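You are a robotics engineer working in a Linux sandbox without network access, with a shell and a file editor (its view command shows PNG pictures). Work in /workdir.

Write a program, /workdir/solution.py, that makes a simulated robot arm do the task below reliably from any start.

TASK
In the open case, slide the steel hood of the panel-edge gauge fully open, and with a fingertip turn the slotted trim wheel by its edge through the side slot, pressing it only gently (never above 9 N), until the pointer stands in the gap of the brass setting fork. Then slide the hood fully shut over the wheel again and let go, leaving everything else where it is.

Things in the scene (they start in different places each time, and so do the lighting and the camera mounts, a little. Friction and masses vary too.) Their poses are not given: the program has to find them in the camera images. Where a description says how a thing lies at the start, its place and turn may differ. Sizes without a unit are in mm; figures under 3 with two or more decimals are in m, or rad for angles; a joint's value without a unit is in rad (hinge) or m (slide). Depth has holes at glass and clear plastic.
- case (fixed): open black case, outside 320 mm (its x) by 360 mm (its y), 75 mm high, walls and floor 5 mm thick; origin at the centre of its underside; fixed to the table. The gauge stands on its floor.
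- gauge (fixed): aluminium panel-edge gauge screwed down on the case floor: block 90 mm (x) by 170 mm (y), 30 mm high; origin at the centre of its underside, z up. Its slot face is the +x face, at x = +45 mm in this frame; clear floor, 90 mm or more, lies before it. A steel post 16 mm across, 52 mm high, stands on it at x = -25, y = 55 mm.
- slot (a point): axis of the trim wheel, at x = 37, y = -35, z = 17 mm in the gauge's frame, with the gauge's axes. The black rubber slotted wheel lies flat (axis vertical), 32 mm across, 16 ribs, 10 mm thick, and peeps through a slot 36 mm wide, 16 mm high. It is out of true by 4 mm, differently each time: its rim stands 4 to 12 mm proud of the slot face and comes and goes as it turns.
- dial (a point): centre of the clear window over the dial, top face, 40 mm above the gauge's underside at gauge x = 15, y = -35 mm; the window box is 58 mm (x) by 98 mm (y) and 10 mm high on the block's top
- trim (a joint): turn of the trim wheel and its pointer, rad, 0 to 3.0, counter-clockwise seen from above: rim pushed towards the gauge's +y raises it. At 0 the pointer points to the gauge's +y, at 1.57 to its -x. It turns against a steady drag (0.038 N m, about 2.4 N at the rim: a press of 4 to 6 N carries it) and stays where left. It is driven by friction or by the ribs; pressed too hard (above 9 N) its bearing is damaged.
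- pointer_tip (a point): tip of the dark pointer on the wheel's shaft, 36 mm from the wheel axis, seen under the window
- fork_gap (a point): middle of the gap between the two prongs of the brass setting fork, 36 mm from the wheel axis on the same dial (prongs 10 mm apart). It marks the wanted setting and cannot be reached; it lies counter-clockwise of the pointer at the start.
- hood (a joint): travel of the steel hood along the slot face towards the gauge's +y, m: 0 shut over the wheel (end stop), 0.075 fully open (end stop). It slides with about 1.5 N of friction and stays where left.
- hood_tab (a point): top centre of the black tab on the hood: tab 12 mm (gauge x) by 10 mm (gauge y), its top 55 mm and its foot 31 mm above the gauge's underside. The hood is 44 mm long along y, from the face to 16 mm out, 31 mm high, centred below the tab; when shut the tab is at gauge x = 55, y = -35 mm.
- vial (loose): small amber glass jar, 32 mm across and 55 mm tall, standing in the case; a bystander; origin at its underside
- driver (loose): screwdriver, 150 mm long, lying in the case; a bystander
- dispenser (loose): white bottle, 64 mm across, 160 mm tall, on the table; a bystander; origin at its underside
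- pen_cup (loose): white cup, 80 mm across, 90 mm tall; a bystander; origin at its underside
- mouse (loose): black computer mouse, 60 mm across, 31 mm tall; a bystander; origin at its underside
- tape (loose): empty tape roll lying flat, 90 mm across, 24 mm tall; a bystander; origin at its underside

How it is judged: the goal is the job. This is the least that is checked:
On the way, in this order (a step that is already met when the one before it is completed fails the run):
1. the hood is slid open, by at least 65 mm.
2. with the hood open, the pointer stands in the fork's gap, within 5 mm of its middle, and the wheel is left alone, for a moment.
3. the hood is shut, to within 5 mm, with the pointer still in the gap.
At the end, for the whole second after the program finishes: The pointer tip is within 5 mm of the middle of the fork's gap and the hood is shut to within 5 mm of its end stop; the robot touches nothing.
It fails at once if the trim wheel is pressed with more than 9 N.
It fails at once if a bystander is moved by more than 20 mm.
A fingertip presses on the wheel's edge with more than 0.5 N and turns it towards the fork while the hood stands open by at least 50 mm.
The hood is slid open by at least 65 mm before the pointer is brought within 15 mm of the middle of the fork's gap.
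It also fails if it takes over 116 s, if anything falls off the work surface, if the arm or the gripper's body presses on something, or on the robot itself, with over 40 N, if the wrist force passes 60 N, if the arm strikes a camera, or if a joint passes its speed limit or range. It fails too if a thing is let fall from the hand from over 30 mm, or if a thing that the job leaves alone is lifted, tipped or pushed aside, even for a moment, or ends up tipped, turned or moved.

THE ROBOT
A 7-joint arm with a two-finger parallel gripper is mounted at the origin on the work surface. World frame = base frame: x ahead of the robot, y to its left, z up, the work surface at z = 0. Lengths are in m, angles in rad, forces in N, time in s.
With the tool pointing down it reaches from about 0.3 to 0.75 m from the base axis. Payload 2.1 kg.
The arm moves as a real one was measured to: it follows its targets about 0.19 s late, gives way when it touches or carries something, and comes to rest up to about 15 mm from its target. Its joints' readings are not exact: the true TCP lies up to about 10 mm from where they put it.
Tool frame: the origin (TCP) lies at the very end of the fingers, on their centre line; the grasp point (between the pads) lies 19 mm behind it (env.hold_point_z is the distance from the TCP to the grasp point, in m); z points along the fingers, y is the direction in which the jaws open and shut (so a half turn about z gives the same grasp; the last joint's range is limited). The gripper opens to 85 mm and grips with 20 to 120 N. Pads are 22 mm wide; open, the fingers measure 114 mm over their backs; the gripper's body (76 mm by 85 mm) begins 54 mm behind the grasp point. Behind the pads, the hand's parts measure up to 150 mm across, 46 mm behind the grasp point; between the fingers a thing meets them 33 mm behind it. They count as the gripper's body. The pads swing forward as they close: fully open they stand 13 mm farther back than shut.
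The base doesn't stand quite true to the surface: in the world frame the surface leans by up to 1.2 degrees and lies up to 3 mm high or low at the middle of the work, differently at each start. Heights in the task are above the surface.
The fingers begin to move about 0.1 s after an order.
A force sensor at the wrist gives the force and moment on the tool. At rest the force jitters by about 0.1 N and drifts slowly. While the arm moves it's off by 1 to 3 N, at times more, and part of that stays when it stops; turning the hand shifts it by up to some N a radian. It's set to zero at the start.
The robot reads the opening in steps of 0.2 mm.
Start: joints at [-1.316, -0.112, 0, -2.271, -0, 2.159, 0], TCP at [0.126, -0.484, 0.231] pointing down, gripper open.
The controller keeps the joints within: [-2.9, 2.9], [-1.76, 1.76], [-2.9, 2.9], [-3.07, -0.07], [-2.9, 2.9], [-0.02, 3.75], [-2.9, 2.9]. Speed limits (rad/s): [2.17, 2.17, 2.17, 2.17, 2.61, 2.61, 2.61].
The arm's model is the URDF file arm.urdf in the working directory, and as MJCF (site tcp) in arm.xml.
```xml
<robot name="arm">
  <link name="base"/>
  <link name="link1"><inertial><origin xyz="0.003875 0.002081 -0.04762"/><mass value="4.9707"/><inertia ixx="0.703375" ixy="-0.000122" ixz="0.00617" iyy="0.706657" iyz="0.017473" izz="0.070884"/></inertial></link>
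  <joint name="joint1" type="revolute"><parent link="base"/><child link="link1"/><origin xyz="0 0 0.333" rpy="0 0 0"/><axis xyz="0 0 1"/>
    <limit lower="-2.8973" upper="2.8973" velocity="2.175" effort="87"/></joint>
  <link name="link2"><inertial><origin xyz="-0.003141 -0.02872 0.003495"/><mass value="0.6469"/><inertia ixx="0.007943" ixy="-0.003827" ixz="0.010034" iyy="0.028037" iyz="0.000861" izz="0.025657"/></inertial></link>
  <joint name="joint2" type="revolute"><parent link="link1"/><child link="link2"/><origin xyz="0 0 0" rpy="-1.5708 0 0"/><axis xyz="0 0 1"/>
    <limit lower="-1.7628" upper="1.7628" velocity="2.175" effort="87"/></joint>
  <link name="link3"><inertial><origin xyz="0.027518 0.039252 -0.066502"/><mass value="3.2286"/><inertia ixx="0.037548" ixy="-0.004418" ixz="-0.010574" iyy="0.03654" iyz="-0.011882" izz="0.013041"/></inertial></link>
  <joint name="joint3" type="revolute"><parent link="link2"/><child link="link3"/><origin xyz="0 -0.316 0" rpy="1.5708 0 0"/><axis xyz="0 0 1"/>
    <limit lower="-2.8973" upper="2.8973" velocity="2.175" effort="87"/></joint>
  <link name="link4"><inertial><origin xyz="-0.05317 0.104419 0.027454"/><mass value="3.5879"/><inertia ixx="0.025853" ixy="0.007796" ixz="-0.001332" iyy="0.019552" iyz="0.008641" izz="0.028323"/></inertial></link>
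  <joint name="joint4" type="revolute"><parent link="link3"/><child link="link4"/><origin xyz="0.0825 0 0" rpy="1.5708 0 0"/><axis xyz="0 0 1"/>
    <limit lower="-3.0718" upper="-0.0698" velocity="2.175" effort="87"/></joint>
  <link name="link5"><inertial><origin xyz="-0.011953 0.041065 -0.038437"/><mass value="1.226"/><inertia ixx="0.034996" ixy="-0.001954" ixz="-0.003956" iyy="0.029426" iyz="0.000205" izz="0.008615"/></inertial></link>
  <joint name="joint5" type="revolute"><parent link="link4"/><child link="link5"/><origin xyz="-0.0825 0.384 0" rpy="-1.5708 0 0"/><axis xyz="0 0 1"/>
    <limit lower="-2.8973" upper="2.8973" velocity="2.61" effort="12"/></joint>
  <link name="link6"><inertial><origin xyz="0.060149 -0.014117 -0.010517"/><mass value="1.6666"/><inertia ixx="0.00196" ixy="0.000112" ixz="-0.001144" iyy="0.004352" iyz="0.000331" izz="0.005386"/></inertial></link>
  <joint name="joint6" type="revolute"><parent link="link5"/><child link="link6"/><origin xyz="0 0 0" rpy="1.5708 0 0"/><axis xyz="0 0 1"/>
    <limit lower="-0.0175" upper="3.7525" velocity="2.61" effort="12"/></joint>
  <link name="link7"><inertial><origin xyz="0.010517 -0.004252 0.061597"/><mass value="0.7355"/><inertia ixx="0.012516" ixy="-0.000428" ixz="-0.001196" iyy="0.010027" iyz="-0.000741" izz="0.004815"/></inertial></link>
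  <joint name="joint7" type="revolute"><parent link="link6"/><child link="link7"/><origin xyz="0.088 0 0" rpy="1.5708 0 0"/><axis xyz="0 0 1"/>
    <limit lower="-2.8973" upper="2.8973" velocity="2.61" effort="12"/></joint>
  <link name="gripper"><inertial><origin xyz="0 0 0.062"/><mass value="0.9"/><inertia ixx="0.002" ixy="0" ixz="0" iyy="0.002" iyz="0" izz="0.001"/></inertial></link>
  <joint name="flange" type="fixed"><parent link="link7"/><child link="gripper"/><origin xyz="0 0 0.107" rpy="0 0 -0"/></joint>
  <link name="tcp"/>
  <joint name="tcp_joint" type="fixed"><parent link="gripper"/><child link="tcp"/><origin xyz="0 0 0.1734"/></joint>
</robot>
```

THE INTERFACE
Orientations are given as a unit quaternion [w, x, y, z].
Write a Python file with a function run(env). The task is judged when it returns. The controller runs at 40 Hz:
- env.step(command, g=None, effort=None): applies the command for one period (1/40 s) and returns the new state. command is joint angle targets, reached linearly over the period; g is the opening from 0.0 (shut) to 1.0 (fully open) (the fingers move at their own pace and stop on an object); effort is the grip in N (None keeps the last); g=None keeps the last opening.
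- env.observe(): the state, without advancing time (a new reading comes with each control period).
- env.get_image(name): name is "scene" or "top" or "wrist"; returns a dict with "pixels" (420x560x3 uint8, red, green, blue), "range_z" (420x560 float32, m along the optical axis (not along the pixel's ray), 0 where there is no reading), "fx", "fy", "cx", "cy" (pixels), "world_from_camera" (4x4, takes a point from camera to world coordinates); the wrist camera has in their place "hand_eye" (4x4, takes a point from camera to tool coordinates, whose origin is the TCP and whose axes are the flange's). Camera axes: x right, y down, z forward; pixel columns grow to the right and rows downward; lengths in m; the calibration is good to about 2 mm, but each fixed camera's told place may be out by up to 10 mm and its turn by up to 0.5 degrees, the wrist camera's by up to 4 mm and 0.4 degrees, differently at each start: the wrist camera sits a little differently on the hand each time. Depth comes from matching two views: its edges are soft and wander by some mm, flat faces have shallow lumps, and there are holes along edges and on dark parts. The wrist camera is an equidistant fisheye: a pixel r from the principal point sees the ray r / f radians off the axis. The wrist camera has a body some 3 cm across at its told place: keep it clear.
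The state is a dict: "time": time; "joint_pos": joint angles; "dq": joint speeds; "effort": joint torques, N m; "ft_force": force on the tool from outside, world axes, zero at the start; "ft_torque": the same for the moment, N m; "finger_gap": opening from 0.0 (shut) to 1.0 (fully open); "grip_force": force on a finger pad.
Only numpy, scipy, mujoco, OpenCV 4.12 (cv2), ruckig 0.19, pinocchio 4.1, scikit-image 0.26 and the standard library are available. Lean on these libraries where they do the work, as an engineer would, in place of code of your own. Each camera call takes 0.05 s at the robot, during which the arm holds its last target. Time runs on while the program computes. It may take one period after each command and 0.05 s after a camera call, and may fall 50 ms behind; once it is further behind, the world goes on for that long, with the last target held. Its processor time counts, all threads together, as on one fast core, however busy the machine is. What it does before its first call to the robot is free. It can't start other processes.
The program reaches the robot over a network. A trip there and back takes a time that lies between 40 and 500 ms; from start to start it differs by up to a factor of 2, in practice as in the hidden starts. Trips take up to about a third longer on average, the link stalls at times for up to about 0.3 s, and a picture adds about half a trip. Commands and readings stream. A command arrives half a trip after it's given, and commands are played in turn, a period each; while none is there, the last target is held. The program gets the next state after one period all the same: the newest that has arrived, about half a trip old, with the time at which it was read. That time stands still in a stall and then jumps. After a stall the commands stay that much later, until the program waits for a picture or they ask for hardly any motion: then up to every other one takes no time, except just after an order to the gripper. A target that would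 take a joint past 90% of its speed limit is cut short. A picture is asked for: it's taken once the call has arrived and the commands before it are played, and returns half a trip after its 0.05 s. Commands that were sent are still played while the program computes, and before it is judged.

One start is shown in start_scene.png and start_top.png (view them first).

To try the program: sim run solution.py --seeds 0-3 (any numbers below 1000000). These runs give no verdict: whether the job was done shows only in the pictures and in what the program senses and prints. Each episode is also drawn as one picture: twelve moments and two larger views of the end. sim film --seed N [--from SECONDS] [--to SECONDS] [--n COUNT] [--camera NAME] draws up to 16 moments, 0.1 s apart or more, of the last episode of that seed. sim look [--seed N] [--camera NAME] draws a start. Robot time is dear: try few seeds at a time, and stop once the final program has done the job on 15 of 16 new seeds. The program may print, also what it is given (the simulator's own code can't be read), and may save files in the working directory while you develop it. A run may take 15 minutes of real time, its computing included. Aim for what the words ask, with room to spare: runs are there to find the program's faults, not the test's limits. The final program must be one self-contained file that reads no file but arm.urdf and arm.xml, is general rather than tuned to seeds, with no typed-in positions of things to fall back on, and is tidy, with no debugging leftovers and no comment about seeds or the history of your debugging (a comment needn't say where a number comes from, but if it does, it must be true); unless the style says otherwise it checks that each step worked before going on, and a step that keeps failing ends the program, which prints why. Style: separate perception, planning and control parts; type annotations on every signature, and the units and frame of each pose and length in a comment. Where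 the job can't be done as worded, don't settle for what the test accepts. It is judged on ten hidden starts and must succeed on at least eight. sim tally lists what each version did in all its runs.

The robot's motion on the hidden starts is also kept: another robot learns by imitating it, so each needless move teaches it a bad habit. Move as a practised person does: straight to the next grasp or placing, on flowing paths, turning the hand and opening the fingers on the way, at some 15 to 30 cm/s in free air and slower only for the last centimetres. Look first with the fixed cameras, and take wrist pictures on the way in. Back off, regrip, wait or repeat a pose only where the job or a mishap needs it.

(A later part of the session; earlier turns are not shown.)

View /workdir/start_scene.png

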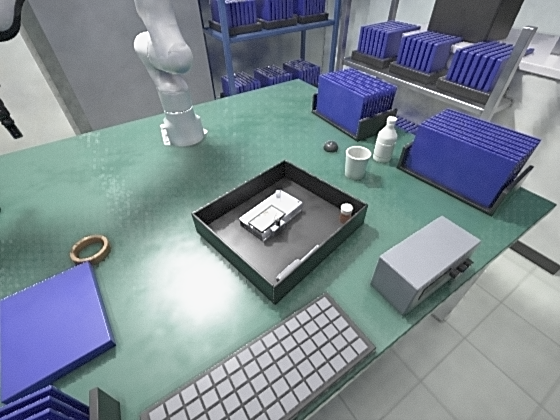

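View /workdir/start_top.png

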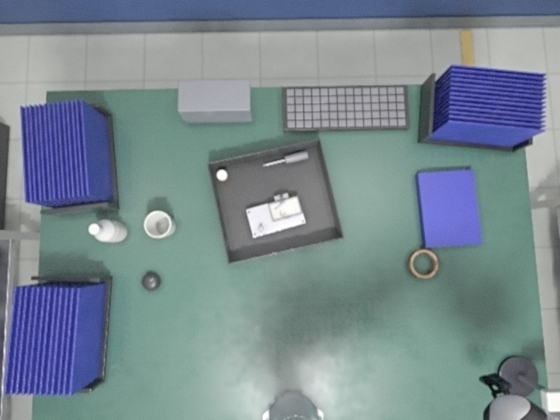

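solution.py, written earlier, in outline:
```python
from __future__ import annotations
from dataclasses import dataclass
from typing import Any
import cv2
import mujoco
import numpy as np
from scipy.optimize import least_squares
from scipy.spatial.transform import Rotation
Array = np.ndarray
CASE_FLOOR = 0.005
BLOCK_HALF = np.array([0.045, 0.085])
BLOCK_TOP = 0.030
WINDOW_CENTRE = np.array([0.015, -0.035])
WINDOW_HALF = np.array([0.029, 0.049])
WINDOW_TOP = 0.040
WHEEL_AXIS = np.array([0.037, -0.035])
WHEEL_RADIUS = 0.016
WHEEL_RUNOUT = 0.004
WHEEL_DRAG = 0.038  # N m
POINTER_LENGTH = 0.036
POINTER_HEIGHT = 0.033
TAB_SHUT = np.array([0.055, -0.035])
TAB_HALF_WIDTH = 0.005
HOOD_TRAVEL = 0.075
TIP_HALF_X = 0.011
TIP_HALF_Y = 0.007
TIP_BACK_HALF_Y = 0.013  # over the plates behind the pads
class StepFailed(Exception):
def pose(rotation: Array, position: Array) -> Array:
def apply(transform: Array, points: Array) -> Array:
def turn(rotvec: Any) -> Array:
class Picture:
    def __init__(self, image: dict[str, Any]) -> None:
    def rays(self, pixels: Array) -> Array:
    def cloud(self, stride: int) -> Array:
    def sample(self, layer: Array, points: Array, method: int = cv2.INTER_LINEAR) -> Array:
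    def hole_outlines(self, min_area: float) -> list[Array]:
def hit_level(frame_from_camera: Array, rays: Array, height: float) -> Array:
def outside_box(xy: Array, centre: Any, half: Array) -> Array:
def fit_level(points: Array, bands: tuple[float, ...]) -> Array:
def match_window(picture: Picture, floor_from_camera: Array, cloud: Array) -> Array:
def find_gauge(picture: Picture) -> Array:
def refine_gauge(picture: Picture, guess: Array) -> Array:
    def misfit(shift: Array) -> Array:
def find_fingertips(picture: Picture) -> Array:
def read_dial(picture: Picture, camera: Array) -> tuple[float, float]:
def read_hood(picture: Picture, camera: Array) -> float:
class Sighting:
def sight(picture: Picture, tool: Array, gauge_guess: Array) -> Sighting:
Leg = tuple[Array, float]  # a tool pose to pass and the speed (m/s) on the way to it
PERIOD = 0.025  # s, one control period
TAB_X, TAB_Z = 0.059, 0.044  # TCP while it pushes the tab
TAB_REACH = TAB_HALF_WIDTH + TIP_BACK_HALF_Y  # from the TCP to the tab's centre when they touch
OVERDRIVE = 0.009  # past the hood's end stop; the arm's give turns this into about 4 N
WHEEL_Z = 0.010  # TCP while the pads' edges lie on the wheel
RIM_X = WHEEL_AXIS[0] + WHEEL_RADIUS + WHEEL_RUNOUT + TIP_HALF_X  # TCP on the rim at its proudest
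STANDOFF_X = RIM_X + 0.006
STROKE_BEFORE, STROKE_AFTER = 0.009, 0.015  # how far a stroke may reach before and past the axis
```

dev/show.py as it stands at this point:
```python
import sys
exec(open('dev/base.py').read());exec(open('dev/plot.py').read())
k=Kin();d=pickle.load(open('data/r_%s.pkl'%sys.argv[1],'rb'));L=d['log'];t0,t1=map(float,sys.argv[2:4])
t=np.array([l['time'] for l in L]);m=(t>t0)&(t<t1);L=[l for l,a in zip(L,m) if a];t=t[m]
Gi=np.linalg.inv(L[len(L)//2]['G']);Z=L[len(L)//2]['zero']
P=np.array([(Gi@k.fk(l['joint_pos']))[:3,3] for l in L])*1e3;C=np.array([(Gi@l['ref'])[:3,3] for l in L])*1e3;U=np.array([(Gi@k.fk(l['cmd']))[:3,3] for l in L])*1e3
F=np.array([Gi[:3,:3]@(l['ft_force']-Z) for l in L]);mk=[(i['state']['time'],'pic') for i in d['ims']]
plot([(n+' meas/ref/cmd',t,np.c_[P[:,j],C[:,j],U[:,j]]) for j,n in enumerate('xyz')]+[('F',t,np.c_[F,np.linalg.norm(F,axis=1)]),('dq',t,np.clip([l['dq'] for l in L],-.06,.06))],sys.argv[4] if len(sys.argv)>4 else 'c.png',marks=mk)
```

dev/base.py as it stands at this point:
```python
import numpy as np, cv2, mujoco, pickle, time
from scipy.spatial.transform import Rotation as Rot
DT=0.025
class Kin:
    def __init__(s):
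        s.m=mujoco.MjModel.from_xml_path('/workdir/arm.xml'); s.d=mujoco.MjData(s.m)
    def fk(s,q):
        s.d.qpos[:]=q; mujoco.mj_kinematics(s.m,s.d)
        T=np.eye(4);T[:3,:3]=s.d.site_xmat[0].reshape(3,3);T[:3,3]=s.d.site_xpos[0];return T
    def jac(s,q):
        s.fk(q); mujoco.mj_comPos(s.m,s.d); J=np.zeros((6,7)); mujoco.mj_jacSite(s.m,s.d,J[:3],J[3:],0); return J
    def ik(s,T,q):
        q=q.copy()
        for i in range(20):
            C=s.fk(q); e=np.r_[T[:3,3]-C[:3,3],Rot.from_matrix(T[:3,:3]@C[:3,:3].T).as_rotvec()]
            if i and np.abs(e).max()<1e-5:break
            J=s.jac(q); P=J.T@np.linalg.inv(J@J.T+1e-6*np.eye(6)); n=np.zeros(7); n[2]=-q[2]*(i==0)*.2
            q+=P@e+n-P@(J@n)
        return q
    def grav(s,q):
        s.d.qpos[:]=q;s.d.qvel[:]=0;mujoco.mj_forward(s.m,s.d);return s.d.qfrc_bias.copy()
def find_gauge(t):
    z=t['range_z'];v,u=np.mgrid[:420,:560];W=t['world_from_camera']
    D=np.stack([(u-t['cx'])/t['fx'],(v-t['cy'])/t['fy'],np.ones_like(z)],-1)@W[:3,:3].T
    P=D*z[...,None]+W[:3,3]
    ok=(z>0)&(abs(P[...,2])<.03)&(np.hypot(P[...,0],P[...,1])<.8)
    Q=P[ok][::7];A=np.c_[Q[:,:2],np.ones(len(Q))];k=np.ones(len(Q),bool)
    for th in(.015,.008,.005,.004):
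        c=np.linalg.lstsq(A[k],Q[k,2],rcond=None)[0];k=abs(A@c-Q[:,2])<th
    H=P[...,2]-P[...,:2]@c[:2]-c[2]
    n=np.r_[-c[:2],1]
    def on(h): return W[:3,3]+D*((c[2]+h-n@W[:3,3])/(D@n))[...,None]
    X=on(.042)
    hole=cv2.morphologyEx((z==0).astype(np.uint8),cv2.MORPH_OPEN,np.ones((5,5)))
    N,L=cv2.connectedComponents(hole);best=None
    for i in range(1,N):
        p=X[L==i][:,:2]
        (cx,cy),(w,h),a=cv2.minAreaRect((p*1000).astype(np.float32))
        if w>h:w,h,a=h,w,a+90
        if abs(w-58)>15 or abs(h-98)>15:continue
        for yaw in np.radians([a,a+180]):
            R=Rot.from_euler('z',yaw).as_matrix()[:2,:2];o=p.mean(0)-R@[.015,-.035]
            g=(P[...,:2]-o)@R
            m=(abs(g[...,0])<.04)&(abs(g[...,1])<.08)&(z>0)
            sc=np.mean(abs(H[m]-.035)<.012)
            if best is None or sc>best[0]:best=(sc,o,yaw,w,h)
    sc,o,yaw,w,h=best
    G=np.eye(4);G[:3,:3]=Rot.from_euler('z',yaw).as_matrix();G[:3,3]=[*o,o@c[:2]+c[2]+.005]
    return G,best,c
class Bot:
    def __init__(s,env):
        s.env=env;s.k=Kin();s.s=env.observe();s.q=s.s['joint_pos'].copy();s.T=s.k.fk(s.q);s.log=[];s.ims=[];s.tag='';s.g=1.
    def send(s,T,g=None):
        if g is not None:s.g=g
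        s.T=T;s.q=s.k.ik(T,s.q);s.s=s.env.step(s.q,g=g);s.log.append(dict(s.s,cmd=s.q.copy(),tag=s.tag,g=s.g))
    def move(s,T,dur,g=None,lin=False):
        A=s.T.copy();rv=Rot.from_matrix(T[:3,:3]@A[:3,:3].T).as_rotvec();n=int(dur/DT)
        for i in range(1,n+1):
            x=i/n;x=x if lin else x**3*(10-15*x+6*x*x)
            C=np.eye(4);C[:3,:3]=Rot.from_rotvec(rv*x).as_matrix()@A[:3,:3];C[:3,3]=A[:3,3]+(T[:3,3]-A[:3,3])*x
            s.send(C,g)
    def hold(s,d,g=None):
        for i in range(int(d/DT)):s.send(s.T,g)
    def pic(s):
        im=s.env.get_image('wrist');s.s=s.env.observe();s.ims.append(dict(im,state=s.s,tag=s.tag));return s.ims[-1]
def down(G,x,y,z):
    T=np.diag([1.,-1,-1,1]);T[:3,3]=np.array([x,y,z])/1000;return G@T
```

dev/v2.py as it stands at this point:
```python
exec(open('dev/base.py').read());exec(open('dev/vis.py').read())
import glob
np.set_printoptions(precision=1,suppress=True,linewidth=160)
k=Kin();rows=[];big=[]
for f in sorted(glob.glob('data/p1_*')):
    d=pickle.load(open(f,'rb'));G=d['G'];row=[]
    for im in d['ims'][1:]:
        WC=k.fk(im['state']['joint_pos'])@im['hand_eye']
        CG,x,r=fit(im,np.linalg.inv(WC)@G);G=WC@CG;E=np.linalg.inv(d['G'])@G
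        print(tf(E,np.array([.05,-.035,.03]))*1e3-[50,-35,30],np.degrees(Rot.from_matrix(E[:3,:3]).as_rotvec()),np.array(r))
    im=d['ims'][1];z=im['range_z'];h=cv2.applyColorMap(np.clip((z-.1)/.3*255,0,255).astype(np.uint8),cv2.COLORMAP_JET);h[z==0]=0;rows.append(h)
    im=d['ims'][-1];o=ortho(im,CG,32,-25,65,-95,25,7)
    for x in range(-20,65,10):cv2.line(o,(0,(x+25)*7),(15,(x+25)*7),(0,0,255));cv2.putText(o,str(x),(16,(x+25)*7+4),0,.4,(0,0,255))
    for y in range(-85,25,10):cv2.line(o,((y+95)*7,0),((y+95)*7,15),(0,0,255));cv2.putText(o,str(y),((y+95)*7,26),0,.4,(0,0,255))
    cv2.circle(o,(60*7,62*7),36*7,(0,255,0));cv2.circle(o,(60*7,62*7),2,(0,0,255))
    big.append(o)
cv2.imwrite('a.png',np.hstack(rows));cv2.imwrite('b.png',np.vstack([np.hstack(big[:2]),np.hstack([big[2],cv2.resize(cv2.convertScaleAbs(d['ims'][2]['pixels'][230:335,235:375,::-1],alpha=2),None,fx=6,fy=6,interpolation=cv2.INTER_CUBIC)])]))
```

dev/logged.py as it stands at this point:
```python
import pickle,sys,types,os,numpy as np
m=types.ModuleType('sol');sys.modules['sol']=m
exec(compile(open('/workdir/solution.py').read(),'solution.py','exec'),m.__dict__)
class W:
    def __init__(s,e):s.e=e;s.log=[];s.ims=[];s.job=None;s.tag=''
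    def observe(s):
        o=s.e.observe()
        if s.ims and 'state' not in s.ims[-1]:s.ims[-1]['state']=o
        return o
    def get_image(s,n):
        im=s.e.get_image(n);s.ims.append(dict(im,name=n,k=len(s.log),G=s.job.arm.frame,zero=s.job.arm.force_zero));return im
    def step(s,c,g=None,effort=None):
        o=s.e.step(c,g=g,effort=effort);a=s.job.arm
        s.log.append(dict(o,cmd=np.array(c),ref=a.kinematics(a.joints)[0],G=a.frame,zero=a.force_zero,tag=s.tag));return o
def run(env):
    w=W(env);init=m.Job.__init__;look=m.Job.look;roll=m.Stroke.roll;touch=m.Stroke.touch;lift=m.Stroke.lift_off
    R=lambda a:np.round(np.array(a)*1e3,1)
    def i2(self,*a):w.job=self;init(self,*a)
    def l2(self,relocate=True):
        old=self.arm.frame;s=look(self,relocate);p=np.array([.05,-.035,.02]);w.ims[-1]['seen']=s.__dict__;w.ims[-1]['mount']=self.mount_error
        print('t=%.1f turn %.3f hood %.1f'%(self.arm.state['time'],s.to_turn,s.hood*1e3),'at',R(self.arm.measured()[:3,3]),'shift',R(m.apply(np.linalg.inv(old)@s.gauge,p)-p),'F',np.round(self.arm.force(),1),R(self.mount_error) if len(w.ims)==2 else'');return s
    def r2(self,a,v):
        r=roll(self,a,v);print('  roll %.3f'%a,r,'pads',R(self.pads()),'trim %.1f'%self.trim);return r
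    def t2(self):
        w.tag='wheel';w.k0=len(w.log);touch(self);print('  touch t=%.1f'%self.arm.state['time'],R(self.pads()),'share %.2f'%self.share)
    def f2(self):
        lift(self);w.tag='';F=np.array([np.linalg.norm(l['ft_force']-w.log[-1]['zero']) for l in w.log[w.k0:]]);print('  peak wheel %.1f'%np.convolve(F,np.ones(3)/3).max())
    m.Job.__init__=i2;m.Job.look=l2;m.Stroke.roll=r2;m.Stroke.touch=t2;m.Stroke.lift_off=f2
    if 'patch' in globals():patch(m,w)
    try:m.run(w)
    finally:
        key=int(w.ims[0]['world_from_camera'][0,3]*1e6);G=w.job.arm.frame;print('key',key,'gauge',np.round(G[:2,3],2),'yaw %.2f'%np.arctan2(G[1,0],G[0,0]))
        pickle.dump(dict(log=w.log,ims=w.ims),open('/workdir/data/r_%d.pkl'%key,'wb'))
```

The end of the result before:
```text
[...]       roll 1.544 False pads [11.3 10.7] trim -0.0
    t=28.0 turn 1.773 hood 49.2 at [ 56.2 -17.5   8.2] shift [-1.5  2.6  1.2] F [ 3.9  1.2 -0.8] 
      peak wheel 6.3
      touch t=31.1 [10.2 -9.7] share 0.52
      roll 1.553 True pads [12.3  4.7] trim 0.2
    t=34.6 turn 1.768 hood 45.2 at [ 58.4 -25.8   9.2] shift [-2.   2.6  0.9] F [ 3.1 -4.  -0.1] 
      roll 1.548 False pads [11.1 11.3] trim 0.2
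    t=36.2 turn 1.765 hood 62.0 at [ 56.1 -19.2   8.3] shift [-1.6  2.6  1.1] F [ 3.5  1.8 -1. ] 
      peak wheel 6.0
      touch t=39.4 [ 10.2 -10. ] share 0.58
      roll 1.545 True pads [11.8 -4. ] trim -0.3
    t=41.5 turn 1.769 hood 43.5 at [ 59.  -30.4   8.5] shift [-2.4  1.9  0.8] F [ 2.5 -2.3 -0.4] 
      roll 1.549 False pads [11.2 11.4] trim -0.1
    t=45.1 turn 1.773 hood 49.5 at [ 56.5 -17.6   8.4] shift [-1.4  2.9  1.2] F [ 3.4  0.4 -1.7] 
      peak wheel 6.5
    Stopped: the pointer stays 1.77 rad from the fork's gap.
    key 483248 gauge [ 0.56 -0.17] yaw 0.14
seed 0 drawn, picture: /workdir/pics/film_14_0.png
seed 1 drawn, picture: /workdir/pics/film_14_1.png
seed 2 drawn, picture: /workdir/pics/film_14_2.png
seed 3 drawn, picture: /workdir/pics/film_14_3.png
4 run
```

```bash
cd /workdir; python dev/show.py 500223 3 22; cat > dev/dial.py <<'E'
import sys;sys.path.insert(0,'.')
from solution import *
import glob,pickle,time
exec(open('dev/base.py').read().replace('find_gauge','fg0'));exec(open('dev/vis.py').read());k=Kin()
T=[]
for key,ids in [(483248,(1,2,3,4)),(490668,(1,3,4,5)),(500223,(1,2,3,4)),(502913,(1,2,3,4))]:
    d=pickle.load(open('data/r_%d.pkl'%key,'rb'));row=[]
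    for i in ids:
        im=d['ims'][i];p=Picture(im);GC=refine_gauge(p,np.linalg.inv(im['G'])@k.fk(im['state']['joint_pos'])@p.mount)
        o=ortho(im,np.linalg.inv(GC),33,-20,50,-85,15,4);a,b=read_dial(p,GC)
        for an,c in((a,(0,0,255)),(b,(0,255,0))):cv2.circle(o,(int((50+36*np.cos(an))*4),int((57-36*np.sin(an))*4)),3,c)
        cv2.circle(o,(200,228),2,(0,0,255));row.append(o)
    T.append(np.hstack(row))
cv2.imwrite('a.png',np.vstack(T))
E
python dev/dial.py
```

View /workdir/c.png

View /workdir/a.png

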